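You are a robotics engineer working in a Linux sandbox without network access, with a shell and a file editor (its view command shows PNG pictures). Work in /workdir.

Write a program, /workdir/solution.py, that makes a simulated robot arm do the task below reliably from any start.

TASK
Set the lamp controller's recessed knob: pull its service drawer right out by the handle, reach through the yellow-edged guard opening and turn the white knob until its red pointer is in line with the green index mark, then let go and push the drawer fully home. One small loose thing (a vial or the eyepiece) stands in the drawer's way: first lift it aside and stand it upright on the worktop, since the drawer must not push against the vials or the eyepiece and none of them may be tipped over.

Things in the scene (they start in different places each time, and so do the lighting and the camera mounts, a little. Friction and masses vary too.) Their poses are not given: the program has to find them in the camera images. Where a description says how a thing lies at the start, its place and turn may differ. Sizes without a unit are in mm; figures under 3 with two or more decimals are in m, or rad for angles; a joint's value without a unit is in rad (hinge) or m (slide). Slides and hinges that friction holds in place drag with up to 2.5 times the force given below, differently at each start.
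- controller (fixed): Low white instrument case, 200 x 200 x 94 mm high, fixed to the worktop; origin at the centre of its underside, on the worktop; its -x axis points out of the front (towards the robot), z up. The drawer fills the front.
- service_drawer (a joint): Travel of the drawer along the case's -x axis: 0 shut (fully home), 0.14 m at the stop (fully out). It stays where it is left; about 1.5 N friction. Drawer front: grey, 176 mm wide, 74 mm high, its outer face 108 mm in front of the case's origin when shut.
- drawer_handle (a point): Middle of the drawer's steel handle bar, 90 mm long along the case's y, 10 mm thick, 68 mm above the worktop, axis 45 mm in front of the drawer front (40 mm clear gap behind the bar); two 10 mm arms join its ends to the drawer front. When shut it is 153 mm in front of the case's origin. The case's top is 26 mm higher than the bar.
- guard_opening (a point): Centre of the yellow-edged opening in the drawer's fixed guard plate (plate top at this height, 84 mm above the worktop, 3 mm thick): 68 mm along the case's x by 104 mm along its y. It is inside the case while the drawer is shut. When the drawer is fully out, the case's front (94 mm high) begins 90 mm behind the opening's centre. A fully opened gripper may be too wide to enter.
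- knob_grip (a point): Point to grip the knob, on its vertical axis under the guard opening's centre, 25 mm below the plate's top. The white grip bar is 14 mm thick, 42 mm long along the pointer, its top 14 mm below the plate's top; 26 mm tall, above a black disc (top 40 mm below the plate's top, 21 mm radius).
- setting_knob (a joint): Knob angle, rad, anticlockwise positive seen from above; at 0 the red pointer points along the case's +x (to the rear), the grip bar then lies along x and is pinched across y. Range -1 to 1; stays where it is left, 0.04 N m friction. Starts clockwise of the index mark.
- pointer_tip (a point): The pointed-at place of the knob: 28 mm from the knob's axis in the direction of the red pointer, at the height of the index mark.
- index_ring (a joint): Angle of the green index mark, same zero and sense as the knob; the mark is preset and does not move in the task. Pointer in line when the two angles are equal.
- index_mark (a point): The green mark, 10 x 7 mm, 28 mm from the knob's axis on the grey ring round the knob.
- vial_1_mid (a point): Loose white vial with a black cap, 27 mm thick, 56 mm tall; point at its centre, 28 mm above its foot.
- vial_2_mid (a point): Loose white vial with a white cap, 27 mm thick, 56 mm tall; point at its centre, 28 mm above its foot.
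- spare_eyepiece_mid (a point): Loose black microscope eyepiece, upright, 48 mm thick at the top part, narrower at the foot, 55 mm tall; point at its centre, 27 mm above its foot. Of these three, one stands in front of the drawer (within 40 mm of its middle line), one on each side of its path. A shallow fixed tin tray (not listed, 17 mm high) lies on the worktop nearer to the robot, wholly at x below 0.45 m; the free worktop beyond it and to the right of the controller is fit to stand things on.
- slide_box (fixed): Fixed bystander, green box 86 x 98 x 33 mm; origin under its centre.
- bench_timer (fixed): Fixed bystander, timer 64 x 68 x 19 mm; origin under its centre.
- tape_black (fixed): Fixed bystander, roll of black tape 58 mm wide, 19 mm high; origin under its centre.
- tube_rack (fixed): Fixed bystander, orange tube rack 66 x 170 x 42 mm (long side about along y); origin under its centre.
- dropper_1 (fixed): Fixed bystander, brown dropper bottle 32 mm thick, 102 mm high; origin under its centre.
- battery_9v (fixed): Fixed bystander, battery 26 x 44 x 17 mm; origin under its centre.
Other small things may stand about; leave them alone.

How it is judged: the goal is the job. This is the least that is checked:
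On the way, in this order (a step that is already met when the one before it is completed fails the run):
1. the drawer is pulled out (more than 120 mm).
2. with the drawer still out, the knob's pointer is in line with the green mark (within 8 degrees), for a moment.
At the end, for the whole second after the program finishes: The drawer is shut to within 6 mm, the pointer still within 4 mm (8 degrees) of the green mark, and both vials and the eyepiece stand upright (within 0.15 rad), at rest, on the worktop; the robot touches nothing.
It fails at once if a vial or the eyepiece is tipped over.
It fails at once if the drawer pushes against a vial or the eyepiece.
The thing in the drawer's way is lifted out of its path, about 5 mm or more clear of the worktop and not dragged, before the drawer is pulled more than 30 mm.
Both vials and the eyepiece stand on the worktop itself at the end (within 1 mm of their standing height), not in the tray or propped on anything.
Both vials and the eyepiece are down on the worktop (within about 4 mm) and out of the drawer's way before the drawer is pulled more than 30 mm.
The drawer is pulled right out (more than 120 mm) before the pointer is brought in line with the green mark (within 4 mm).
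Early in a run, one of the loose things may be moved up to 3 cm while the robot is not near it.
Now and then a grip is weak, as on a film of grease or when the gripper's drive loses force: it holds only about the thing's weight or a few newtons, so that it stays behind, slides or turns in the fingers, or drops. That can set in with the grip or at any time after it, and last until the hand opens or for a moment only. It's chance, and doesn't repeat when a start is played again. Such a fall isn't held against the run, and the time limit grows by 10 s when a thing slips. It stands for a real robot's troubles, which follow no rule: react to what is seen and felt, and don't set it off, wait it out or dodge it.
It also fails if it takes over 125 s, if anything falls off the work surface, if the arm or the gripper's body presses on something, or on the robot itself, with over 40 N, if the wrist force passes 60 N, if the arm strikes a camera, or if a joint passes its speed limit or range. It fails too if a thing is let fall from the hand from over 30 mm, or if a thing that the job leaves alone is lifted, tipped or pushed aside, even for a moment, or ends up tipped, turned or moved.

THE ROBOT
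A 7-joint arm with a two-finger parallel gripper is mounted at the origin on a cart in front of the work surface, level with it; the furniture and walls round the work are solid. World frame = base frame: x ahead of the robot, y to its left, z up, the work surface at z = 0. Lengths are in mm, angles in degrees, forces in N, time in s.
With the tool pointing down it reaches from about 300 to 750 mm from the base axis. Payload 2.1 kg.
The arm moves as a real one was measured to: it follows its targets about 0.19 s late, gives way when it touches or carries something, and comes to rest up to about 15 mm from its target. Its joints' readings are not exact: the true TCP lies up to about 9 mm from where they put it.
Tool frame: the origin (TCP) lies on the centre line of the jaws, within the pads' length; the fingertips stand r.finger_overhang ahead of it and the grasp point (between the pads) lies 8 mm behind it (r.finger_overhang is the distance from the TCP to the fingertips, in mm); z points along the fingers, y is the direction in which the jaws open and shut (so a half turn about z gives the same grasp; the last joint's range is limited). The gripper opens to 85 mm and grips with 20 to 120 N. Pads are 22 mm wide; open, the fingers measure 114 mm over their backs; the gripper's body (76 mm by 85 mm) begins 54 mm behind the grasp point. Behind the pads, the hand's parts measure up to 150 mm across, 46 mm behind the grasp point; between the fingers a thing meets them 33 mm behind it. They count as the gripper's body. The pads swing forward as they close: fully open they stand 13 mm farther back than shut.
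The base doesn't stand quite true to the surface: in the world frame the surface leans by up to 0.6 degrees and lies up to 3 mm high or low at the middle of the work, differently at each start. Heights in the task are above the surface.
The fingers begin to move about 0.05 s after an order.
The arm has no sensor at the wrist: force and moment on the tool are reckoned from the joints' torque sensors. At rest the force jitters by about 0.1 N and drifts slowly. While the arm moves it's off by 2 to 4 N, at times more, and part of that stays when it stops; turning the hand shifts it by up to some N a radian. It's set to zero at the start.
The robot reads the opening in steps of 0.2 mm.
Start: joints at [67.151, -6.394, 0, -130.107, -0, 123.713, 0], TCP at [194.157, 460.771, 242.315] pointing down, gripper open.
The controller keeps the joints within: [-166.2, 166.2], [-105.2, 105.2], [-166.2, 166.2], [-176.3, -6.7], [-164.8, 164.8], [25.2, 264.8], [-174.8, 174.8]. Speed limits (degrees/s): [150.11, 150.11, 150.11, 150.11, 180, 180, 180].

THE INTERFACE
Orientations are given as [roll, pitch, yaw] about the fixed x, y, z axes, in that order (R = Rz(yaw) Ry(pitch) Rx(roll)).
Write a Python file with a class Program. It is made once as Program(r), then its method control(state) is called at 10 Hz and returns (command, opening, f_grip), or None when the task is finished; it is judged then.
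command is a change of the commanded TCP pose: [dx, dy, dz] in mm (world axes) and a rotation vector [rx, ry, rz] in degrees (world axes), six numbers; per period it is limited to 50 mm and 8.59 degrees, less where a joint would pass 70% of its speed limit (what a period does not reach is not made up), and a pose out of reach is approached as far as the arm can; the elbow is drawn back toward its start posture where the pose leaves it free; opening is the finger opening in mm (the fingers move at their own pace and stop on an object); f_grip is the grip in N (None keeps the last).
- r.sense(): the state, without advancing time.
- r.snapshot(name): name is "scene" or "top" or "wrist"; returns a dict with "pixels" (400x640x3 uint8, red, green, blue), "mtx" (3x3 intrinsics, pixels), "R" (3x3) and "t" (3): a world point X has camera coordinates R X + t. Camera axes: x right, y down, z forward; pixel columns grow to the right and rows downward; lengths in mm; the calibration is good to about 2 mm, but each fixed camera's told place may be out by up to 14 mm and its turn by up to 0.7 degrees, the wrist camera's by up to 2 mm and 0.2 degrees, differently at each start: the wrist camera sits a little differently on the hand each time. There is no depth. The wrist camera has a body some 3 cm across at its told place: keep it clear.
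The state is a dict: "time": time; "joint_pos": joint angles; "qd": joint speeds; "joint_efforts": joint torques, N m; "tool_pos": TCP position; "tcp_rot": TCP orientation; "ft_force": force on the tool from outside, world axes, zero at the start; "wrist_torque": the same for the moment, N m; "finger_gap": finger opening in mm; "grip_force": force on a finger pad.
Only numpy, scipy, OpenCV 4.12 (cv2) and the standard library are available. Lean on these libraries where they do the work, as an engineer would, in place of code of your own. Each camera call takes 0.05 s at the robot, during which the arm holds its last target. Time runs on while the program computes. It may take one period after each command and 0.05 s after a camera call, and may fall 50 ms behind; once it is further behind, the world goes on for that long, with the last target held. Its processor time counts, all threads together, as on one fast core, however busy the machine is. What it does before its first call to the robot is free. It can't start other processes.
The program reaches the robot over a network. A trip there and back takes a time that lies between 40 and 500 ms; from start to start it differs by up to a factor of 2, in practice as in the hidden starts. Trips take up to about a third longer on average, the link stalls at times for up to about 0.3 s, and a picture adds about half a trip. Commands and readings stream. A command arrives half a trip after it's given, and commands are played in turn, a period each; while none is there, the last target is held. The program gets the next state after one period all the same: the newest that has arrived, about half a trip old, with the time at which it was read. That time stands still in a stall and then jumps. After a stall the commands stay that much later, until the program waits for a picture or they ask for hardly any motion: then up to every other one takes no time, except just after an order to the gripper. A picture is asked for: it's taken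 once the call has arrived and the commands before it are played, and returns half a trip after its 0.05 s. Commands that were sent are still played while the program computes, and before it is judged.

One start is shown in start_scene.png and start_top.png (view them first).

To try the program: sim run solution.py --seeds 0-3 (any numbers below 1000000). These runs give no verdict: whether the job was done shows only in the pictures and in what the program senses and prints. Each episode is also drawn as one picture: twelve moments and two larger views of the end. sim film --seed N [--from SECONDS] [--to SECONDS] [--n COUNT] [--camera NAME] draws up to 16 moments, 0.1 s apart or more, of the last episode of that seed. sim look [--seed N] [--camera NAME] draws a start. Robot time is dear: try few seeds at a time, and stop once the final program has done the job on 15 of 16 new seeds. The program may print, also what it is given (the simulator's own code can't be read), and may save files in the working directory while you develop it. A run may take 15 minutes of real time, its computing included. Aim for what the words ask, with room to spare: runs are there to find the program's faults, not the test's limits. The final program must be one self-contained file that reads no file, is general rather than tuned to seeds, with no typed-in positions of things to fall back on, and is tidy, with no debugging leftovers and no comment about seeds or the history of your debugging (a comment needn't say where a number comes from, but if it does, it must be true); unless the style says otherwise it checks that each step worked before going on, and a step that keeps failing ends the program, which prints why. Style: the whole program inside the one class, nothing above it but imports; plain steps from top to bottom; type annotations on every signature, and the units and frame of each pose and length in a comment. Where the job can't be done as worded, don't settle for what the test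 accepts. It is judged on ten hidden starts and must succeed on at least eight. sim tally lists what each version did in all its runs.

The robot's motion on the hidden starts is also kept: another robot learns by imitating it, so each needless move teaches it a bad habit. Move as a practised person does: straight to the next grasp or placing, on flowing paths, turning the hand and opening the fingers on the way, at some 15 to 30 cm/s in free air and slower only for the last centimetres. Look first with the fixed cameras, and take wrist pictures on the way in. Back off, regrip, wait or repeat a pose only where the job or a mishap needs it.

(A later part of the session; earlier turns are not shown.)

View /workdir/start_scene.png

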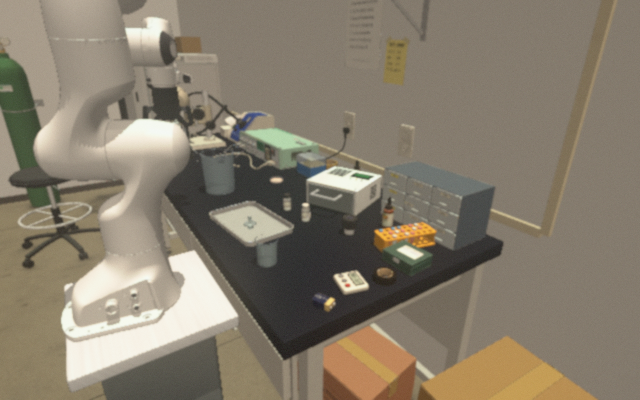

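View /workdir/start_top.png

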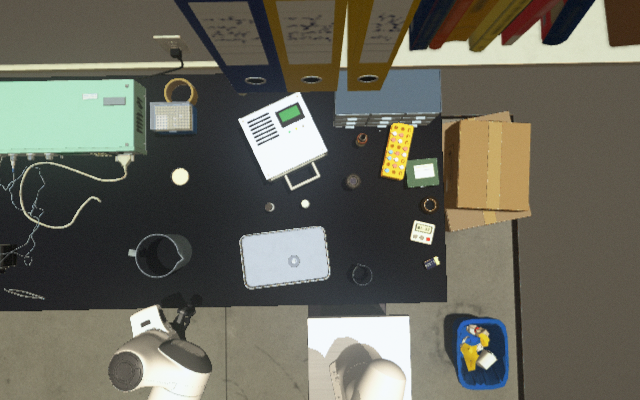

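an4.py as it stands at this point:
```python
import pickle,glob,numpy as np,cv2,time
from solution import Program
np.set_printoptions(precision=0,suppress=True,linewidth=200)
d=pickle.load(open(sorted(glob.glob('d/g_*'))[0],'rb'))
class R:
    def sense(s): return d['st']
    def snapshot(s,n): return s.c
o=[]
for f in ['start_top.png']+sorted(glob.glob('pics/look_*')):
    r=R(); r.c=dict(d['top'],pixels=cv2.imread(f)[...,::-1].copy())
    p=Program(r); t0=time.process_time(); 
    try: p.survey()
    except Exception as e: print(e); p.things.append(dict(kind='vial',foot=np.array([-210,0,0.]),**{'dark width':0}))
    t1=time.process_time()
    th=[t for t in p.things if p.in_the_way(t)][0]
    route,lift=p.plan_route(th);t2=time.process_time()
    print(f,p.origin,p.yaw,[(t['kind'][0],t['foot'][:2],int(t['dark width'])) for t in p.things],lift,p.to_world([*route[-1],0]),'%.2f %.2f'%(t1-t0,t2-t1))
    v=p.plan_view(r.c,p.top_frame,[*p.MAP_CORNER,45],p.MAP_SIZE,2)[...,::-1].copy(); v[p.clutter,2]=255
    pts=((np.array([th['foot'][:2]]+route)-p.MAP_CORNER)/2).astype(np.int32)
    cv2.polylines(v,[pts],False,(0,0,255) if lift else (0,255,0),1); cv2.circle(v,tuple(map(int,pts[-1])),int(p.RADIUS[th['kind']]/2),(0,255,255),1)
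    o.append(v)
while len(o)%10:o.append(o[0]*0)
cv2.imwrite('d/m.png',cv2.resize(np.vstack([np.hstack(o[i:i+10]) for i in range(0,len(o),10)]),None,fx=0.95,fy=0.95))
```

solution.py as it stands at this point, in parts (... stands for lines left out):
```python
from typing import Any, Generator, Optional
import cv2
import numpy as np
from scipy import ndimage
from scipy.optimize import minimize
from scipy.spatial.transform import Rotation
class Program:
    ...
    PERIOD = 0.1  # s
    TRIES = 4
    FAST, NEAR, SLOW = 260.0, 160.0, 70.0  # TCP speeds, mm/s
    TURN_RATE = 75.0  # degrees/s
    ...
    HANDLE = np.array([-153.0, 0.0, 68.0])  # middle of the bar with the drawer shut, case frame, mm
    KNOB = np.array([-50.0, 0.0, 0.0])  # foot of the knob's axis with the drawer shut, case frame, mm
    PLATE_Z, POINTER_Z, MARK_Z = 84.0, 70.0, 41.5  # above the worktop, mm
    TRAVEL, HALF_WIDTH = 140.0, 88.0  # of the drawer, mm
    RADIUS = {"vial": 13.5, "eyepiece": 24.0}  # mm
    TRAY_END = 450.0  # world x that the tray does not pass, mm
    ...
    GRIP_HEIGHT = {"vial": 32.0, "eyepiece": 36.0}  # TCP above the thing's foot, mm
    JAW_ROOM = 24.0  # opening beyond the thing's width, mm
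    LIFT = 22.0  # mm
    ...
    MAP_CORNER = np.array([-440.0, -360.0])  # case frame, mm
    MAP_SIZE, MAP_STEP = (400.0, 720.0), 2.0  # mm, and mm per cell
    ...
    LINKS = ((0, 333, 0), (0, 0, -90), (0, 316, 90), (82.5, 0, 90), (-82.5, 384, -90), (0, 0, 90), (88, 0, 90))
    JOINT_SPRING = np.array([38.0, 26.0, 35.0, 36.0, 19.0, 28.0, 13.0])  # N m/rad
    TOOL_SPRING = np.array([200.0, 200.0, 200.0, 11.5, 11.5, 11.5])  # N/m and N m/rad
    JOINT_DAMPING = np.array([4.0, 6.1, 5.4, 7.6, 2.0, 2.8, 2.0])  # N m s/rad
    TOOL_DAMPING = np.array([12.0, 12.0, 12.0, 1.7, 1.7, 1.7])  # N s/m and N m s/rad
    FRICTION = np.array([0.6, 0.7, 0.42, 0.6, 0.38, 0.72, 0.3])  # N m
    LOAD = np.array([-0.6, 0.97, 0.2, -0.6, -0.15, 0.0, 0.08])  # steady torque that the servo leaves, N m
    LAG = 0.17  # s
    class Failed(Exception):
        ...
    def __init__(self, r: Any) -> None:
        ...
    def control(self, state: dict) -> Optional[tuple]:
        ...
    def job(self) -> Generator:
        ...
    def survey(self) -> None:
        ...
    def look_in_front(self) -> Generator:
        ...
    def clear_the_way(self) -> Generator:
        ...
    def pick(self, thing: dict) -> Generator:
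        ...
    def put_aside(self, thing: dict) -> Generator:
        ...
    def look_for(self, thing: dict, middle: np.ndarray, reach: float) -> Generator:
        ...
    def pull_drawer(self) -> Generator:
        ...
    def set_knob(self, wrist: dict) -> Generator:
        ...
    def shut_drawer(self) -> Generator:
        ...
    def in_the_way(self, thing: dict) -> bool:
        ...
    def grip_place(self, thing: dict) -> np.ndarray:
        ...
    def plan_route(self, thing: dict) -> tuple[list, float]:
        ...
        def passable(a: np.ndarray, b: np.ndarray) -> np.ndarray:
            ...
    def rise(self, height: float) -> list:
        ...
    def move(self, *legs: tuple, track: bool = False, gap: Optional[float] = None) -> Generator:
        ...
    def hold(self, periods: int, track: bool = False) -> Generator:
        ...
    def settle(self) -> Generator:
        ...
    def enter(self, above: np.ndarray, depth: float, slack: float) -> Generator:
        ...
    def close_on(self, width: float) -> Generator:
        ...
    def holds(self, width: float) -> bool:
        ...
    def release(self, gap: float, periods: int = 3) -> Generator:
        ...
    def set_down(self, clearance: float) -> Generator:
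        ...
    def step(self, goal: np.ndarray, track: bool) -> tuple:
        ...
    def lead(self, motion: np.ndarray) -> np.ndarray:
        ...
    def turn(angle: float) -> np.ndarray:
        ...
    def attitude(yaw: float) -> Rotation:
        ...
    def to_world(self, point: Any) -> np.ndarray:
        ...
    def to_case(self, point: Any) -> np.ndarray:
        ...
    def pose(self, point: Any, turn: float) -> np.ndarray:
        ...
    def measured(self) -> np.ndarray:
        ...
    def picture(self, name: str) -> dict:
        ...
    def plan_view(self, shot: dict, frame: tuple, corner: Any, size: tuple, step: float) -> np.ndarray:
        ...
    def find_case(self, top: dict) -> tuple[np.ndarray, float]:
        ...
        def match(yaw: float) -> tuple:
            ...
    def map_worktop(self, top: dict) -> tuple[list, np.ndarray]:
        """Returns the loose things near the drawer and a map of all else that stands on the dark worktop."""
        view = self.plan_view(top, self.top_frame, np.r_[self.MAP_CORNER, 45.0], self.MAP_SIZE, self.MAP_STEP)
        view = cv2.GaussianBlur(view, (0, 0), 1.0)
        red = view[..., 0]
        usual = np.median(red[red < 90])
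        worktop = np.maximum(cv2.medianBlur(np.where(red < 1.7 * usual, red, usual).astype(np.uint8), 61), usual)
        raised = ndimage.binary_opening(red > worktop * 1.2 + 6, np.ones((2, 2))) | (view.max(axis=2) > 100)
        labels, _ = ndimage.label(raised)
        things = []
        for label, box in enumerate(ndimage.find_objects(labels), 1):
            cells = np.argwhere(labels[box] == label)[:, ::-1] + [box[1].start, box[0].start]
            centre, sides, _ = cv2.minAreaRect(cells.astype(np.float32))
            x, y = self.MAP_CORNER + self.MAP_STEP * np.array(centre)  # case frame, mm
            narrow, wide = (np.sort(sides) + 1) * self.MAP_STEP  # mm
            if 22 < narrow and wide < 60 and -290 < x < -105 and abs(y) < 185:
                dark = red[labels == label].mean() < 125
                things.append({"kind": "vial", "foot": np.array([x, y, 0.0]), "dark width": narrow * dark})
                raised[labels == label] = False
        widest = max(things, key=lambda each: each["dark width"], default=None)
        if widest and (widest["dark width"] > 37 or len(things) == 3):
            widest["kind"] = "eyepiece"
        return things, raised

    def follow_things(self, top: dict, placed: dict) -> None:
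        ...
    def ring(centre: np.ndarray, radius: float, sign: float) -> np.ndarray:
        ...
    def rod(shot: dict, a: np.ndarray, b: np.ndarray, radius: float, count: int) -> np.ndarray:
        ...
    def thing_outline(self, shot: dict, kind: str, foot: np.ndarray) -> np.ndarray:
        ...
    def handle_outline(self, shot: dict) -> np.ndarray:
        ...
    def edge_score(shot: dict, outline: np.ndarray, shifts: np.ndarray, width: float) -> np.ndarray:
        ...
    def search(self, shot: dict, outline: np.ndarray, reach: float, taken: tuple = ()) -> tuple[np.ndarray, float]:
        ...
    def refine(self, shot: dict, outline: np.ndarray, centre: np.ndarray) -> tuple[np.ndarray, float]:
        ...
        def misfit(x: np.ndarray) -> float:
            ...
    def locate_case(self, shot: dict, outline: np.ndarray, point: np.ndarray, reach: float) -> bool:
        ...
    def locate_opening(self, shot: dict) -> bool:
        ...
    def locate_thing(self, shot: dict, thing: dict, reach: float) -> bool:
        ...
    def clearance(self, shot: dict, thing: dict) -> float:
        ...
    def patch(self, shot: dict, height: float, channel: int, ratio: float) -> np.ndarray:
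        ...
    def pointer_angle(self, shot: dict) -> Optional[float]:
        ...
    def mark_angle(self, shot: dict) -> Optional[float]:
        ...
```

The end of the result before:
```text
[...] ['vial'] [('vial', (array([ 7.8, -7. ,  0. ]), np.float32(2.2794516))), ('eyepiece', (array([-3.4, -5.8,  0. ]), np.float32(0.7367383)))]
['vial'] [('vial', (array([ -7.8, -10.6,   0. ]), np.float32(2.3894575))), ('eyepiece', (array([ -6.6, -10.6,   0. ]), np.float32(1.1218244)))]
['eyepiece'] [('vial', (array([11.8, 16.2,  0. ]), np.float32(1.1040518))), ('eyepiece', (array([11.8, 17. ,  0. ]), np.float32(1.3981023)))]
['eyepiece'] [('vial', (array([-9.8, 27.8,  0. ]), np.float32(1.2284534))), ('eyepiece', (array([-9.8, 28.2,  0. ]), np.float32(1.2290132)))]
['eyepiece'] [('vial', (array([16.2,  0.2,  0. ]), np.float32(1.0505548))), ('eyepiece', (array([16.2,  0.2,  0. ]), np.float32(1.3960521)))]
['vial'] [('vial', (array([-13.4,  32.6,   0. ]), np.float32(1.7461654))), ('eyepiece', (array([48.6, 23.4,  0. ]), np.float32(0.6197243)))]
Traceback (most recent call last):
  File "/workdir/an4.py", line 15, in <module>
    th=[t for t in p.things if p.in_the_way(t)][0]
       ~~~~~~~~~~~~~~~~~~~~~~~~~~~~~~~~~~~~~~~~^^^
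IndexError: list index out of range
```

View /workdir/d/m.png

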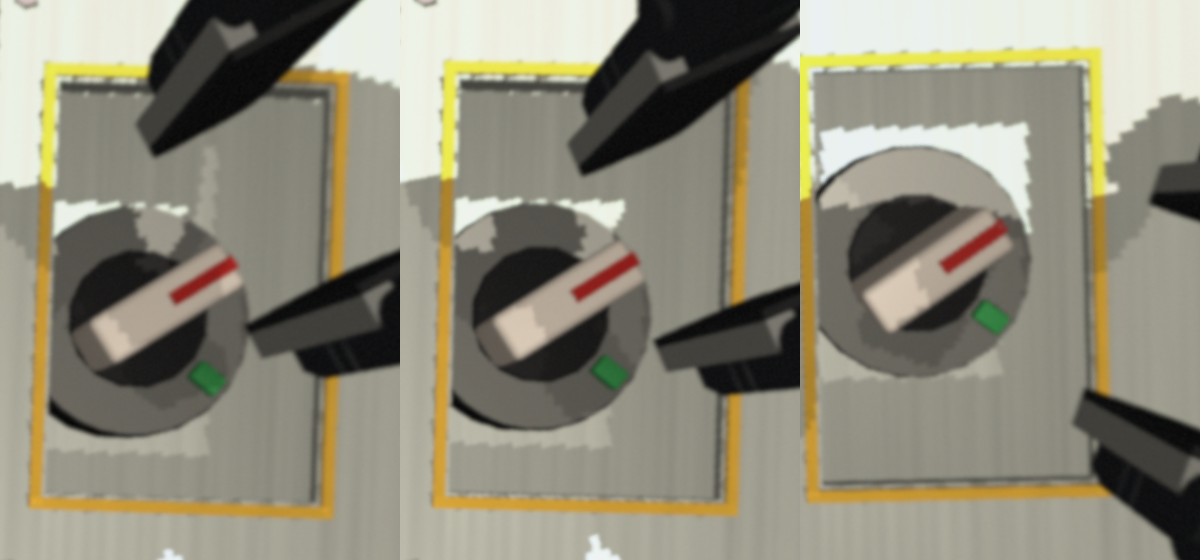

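```bash
cd /workdir; sed -i "s/    th=\[t for t in p.things if p.in_the_way(t)\]\[0\]/    th=([t for t in p.things if p.in_the_way(t)]+[dict(kind='vial',foot=np.array([-210,0,0.]))])[0]/; s/+sorted(glob.glob('pics\/look_\*'))/+['pics\/look_%d.png'%i for i in range(31,50)]/; s/0\.95/.95/g" an4.py; python3 an4.py | sed 's/array//g' | tail -11
```

View /workdir/d/m.png

```text
pics/look_39.png [675. 291.   0.] 12.0 [('e', ([-179., -149.]), 44), ('v', ([-212.,   35.]), 0), ('v', ([-158.,  144.]), 34)] 0.0 [462.  41.   0.] 0.11 0.07
pics/look_40.png [648. 306.   0.] 36.0 [('v', ([-206., -135.]), 33), ('e', ([-163.,  149.]), 44)] 60.0 [474.  19.   0.] 0.11 0.04
pics/look_41.png [666. 198.   0.] 20.0 [('e', ([-176., -133.]), 42), ('v', ([-227.,   38.]), 31), ('v', ([-174.,  138.]), 0)] 0.0 [438. -23.   0.] 0.09 0.06
pics/look_42.png [687. 219.   0.] 27.0 [('e', ([-208., -147.]), 44), ('v', ([-214.,  -22.]), 30), ('v', ([-164.,  137.]), 0)] 0.0 [479. -33.   0.] 0.12 0.07
pics/look_43.png [666. 234.   0.] 35.0 [('v', ([-156., -125.]), 32), ('e', ([-225.,   29.]), 44), ('v', ([-151.,  143.]), 0)] 0.0 [451. -87.   0.] 0.08 0.04
pics/look_44.png [651. 267.   0.] 36.0 [('v', ([-172., -137.]), 0), ('v', ([-216.,   23.]), 32), ('e', ([-159.,  146.]), 44)] 0.0 [469. -26.   0.] 0.08 0.04
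pics/look_45.png [675. 294.   0.] 34.0 [('e', ([-164., -151.]), 45), ('v', ([-204.,  -30.]), 31), ('v', ([-158.,  149.]), 0)] 0.0 [532.  41.   0.] 0.08 0.09
pics/look_46.png [708. 261.   0.] 13.0 [('v', ([-187., -132.]), 0), ('v', ([-203.,  -14.]), 34), ('e', ([-155.,  137.]), 44)] 0.0 [464.  71.   0.] 0.09 0.04
pics/look_47.png [636. 327.   0.] 41.0 [('e', ([-191., -139.]), 44), ('v', ([-209.,   30.]), 30), ('v', ([-144.,  133.]), 0)] 0.0 [502.  39.   0.] 0.08 0.04
pics/look_48.png [684. 216.   0.] 19.0 [('e', ([-199., -136.]), 42), ('v', ([-211.,  -40.]), 0), ('v', ([-161.,  128.]), 31)] 0.0 [465. -39.   0.] 0.11 0.06
pics/look_49.png [678. 294.   0.] 36.0 [('v', ([-203., -146.]), 31), ('e', ([-218.,   13.]), 44), ('v', ([-161.,  133.]), 0)] 0.0 [437. -54.   0.] 0.10 0.05
```

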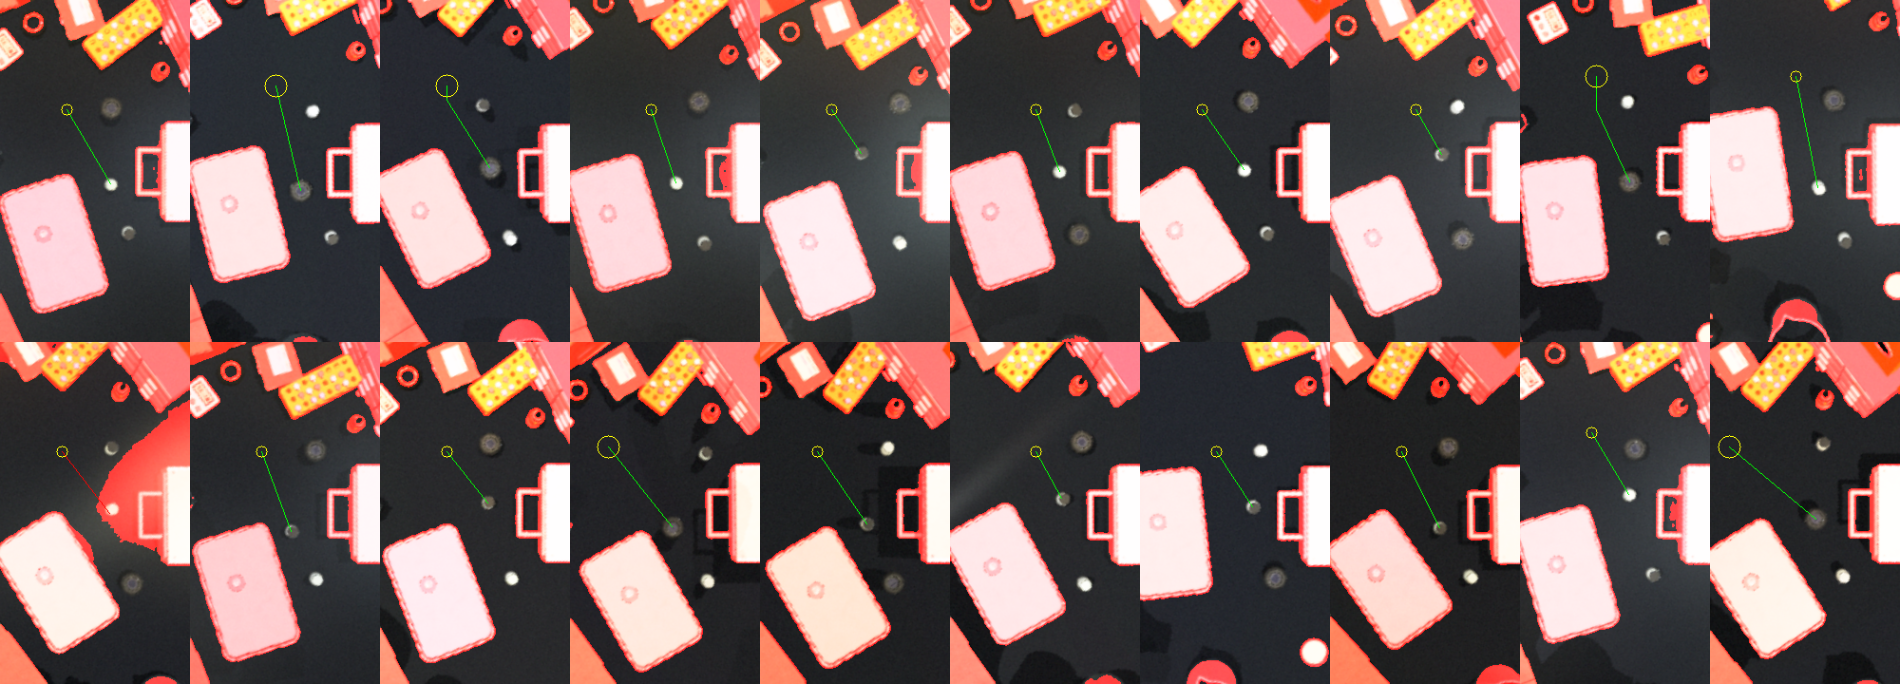

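```bash
cd /workdir; python3 - <<'E'
s=open('solution.py').read()
i=s.index("        usual = np.median(red"); j=s.index("        labels, _ = ndimage.label(raised)")
s=s[:i]+'''        level = cv2.morphologyEx(red, cv2.MORPH_OPEN, cv2.getStructuringElement(cv2.MORPH_ELLIPSE, (45, 45)))
        worktop = np.clip(level, np.median(red[red < 90]), 115)  # follows glare, but not shadows or bright things
        raised = ndimage.binary_opening(red > worktop * 1.15 + 10, np.ones((2, 2)))
'''+s[j:]
s=s.replace("dark = red[labels == label].mean() < 125","dark = (red - worktop)[labels == label].mean() < 80")
open('solution.py','w').write(s)
E
sed -i "s/range(31,50)/range(1,50)/" an4.py; python3 an4.py | sed 's/array//g; s/pics.look_//' | cut -c1-170
```

View /workdir/d/m.png

```text
start_top.png [690. 216.   0.] 24.0 [('e', ([-206., -133.]), 42), ('v', ([-207.,   27.]), 0), ('v', ([-171.,  128.]), 32)] 0.0 [469. -25.   0.] 0.13 0.05
1.png [669. 264.   0.] 21.0 [('v', ([-195., -133.]), 0), ('e', ([-209.,   21.]), 44), ('v', ([-168.,  142.]), 33)] 0.0 [472.  -4.   0.] 0.12 0.04
2.png [654. 261.   0.] 36.0 [('v', ([-199., -132.]), 32), ('e', ([-226.,   -2.]), 46), ('v', ([-148.,  130.]), 0)] 0.0 [477. -40.   0.] 0.12 0.05
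3.png [648. 252.   0.] 20.0 [('v', ([-198., -131.]), 0), ('v', ([-215.,   -8.]), 32), ('e', ([-142.,  148.]), 46)] 0.0 [462.   3.   0.] 0.12 0.06
4.png [678. 252.   0.] 14.0 [('e', ([-195., -124.]), 44), ('v', ([-225.,   -5.]), 0), ('v', ([-175.,  151.]), 33)] 0.0 [460.  12.   0.] 0.11 0.05
5.png [693. 249.   0.] 21.0 [('v', ([-233., -125.]), 0), ('e', ([-198.,   13.]), 42), ('v', ([-151.,  128.]), 32)] 0.0 [465. -21.   0.] 0.10 0.04
6.png [690. 300.   0.] 15.0 [('v', ([-217., -137.]), 31), ('e', ([-222.,   37.]), 45), ('v', ([-143.,  145.]), 0)] 0.0 [462.  32.   0.] 0.10 0.05
7.png [663. 366.   0.] 32.0 [('v', ([-218., -144.]), 0), ('e', ([-201.,   -5.]), 44), ('v', ([-175.,  139.]), 33)] 0.0 [474.  83.   0.] 0.10 0.05
8.png [693. 228.   0.] 35.0 [('e', ([-230., -132.]), 44), ('v', ([-208.,   33.]), 31), ('v', ([-178.,  136.]), 0)] 0.0 [473. -85.   0.] 0.10 0.05
9.png [675. 219.   0.] 13.0 [('v', ([-182., -130.]), 0), ('e', ([-211.,  -27.]), 43), ('v', ([-159.,  147.]), 32)] 0.0 [460.  -5.   0.] 0.09 0.05
10.png [651. 276.   0.] 15.0 [('v', ([-183., -144.]), 31), ('v', ([-229.,   37.]), 0), ('e', ([-137.,  150.]), 44)] 0.0 [461.  18.   0.] 0.10 0.06
11.png [690. 249.   0.] 3.0 [('v', ([-224., -141.]), 0), ('v', ([-219.,  -20.]), 32), ('e', ([-137.,  151.]), 44)] 0.0 [550.  51.   0.] 0.12 0.06
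12.png [723. 222.   0.] 16.0 [('e', ([-224., -145.]), 43), ('v', ([-227.,   31.]), 32), ('v', ([-141.,  149.]), 0)] 0.0 [461.  12.   0.] 0.13 0.09
13.png [675. 228.   0.] 23.0 [('v', ([-180., -134.]), 0), ('e', ([-213.,    6.]), 46), ('v', ([-164.,  142.]), 34)] 0.0 [472. -10.   0.] 0.14 0.08
14.png [663. 240.   0.] 7.0 [('e', ([-186., -129.]), 45), ('v', ([-215.,  -26.]), 0), ('v', ([-161.,  152.]), 32)] 0.0 [471.  -5.   0.] 0.13 0.06
15.png [678. 207.   0.] 15.0 [('v', ([-218., -133.]), 0), ('v', ([-209.,  -38.]), 30), ('e', ([-174.,  149.]), 45)] 0.0 [466. -46.   0.] 0.15 0.07
16.png [678. 276.   0.] 32.0 [('v', ([-229., -127.]), 32), ('v', ([-224.,   -9.]), 0), ('e', ([-146.,  131.]), 44)] 0.0 [476.  -4.   0.] 0.11 0.08
17.png [675. 291.   0.] 17.0 [('v', ([-156., -127.]), 31), ('v', ([-200.,    6.]), 0), ('e', ([-157.,  133.]), 44)] 0.0 [474.  94.   0.] 0.14 0.07
18.png [690. 246.   0.] 4.0 [('v', ([-198., -132.]), 0), ('v', ([-220.,   18.]), 32), ('e', ([-165.,  154.]), 44)] 0.0 [465.  20.   0.] 0.13 0.07
19.png [672. 267.   0.] 32.0 [('v', ([-206., -147.]), 0), ('e', ([-217.,  -35.]), 44), ('v', ([-152.,  138.]), 34)] 0.0 [449. -37.   0.] 0.15 0.07
20.png [657. 246.   0.] 15.0 [('v', ([-148., -144.]), 30), ('e', ([-208.,   40.]), 42), ('v', ([-137.,  142.]), 0)] 0.0 [474.  42.   0.] 0.15 0.04
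21.png [657. 225.   0.] 27.0 [('e', ([-189., -143.]), 45), ('v', ([-213.,   39.]), 0), ('v', ([-176.,  139.]), 32)] 0.0 [449. -27.   0.] 0.13 0.05
22.png [687. 333.   0.] 24.0 [('v', ([-229., -137.]), 32), ('v', ([-210.,   29.]), 0), ('e', ([-148.,  145.]), 44)] 0.0 [466.  92.   0.] 0.10 0.05
23.png [684. 258.   0.] 17.0 [('e', ([-149., -153.]), 44), ('v', ([-213.,    5.]), 30), ('v', ([-150.,  146.]), 0)] 0.0 [483.  61.   0.] 0.09 0.05
24.png [678. 210.   0.] 21.0 [('v', ([-205., -128.]), 0), ('e', ([-229.,  -22.]), 42), ('v', ([-177.,  133.]), 32)] 0.0 [465. -43.   0.] 0.10 0.05
25.png [672. 243.   0.] 29.0 [('v', ([-151., -135.]), 32), ('v', ([-204.,    5.]), 0), ('e', ([-152.,  134.]), 43)] 0.0 [464. -21.   0.] 0.11 0.07
26.png [681. 294.   0.] 20.0 [('v', ([-156., -127.]), 0), ('v', ([-199.,   21.]), 30), ('e', ([-163.,  152.]), 42)] 0.0 [491.  86.   0.] 0.13 0.06
27.png [711. 294.   0.] 17.0 [('v', ([-168., -149.]), 32), ('e', ([-229.,  -11.]), 44), ('v', ([-159.,  148.]), 0)] 0.0 [494.  81.   0.] 0.12 0.07
28.png [651. 195.   0.] 21.0 [('v', ([-151., -128.]), 32), ('v', ([-227.,  -36.]), 0), ('e', ([-179.,  136.]), 44)] 0.0 [446. -23.   0.] 0.13 0.08
29.png [696. 219.   0.] 27.0 [('e', ([-153., -142.]), 43), ('v', ([-207.,   29.]), 32), ('v', ([-163.,  141.]), 0)] 0.0 [488. -33.   0.] 0.12 0.07
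30.png [684. 252.   0.] 30.0 [('v', ([-173., -143.]), 32), ('e', ([-206.,  -36.]), 42), ('v', ([-139.,  134.]), 0)] 0.0 [442. -49.   0.] 0.14 0.07
31.png [666. 267.   0.] 19.0 [('v', ([-182., -127.]), 0), ('e', ([-208.,   41.]), 44), ('v', ([-143.,  139.]), 33)] 0.0 [476.  22.   0.] 0.15 0.05
32.png [636. 303.   0.] 31.0 [('v', ([-225., -139.]), 32), ('e', ([-209.,   -8.]), 44), ('v', ([-168.,  141.]), 0)] 0.0 [472.  -6.   0.] 0.17 0.06
33.png [687. 261.   0.] 23.0 [('e', ([-168., -146.]), 43), ('v', ([-217.,   24.]), 0), ('v', ([-159.,  151.]), 32)] 0.0 [489.  36.   0.] 0.16 0.08
34.png [675. 219.   0.] 25.0 [('e', ([-146., -143.]), 40), ('v', ([-228.,  -37.]), 28), ('v', ([-146.,  151.]), 0)] 0.0 [467. -21.   0.] 0.16 0.11
35.png [654. 252.   0.] 23.0 [('v', ([-179., -127.]), 32), ('v', ([-210.,    1.]), 0), ('e', ([-168.,  133.]), 42)] 0.0 [465.  31.   0.] 0.14 0.07
36.png [672. 312.   0.] 35.0 [('e', ([-213., -146.]), 44), ('v', ([-221.,   -2.]), 0), ('v', ([-174.,  130.]), 34)] 0.0 [493.  28.   0.] 0.12 0.08
37.png [669. 234.   0.] 27.0 [('v', ([-173., -136.]), 0), ('v', ([-205.,  -35.]), 31), ('e', ([-162.,  142.]), 46)] 0.0 [496.   0.   0.] 0.12 0.06
38.png [699. 192.   0.] 13.0 [('v', ([-215., -146.]), 0), ('e', ([-210.,   23.]), 44), ('v', ([-140.,  140.]), 32)] 0.0 [471. -66.   0.] 0.09 0.05
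39.png [675. 291.   0.] 12.0 [('e', ([-179., -149.]), 44), ('v', ([-212.,   35.]), 0), ('v', ([-158.,  144.]), 34)] 0.0 [462.  41.   0.] 0.16 0.07
40.png [648. 306.   0.] 36.0 [('v', ([-207., -136.]), 30), ('v', ([-205.,   -9.]), 0), ('e', ([-162.,  148.]), 43)] 0.0 [490.  30.   0.] 0.13 0.08
41.png [666. 198.   0.] 20.0 [('e', ([-176., -133.]), 42), ('v', ([-226.,   37.]), 30), ('v', ([-174.,  138.]), 0)] 0.0 [438. -23.   0.] 0.14 0.06
42.png [687. 219.   0.] 27.0 [('e', ([-208., -147.]), 44), ('v', ([-214.,  -22.]), 30), ('v', ([-164.,  137.]), 0)] 0.0 [479. -33.   0.] 0.13 0.08
43.png [666. 234.   0.] 35.0 [('v', ([-156., -125.]), 30), ('e', ([-224.,   29.]), 42), ('v', ([-151.,  142.]), 0)] 0.0 [451. -87.   0.] 0.13 0.04
44.png [651. 267.   0.] 36.0 [('v', ([-172., -137.]), 0), ('v', ([-216.,   22.]), 30), ('e', ([-159.,  147.]), 44)] 0.0 [469. -26.   0.] 0.12 0.08
45.png [675. 294.   0.] 34.0 [('e', ([-164., -150.]), 44), ('v', ([-204.,  -30.]), 31), ('v', ([-158.,  150.]), 0)] 0.0 [532.  41.   0.] 0.17 0.08
46.png [708. 261.   0.] 13.0 [('v', ([-187., -132.]), 0), ('v', ([-202.,  -14.]), 34), ('e', ([-156.,  137.]), 45)] 0.0 [464.  71.   0.] 0.13 0.07
47.png [636. 327.   0.] 41.0 [('e', ([-191., -139.]), 44), ('v', ([-210.,   30.]), 30), ('v', ([-145.,  133.]), 0)] 0.0 [502.  39.   0.] 0.14 0.07
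48.png [684. 216.   0.] 19.0 [('e', ([-199., -136.]), 42), ('v', ([-210.,  -38.]), 0), ('v', ([-161.,  128.]), 31)] 0.0 [465. -39.   0.] 0.11 0.06
49.png [678. 294.   0.] 36.0 [('v', ([-204., -145.]), 32), ('e', ([-217.,   12.]), 43), ('v', ([-161.,  133.]), 0)] 0.0 [437. -54.   0.] 0.10 0.05
```

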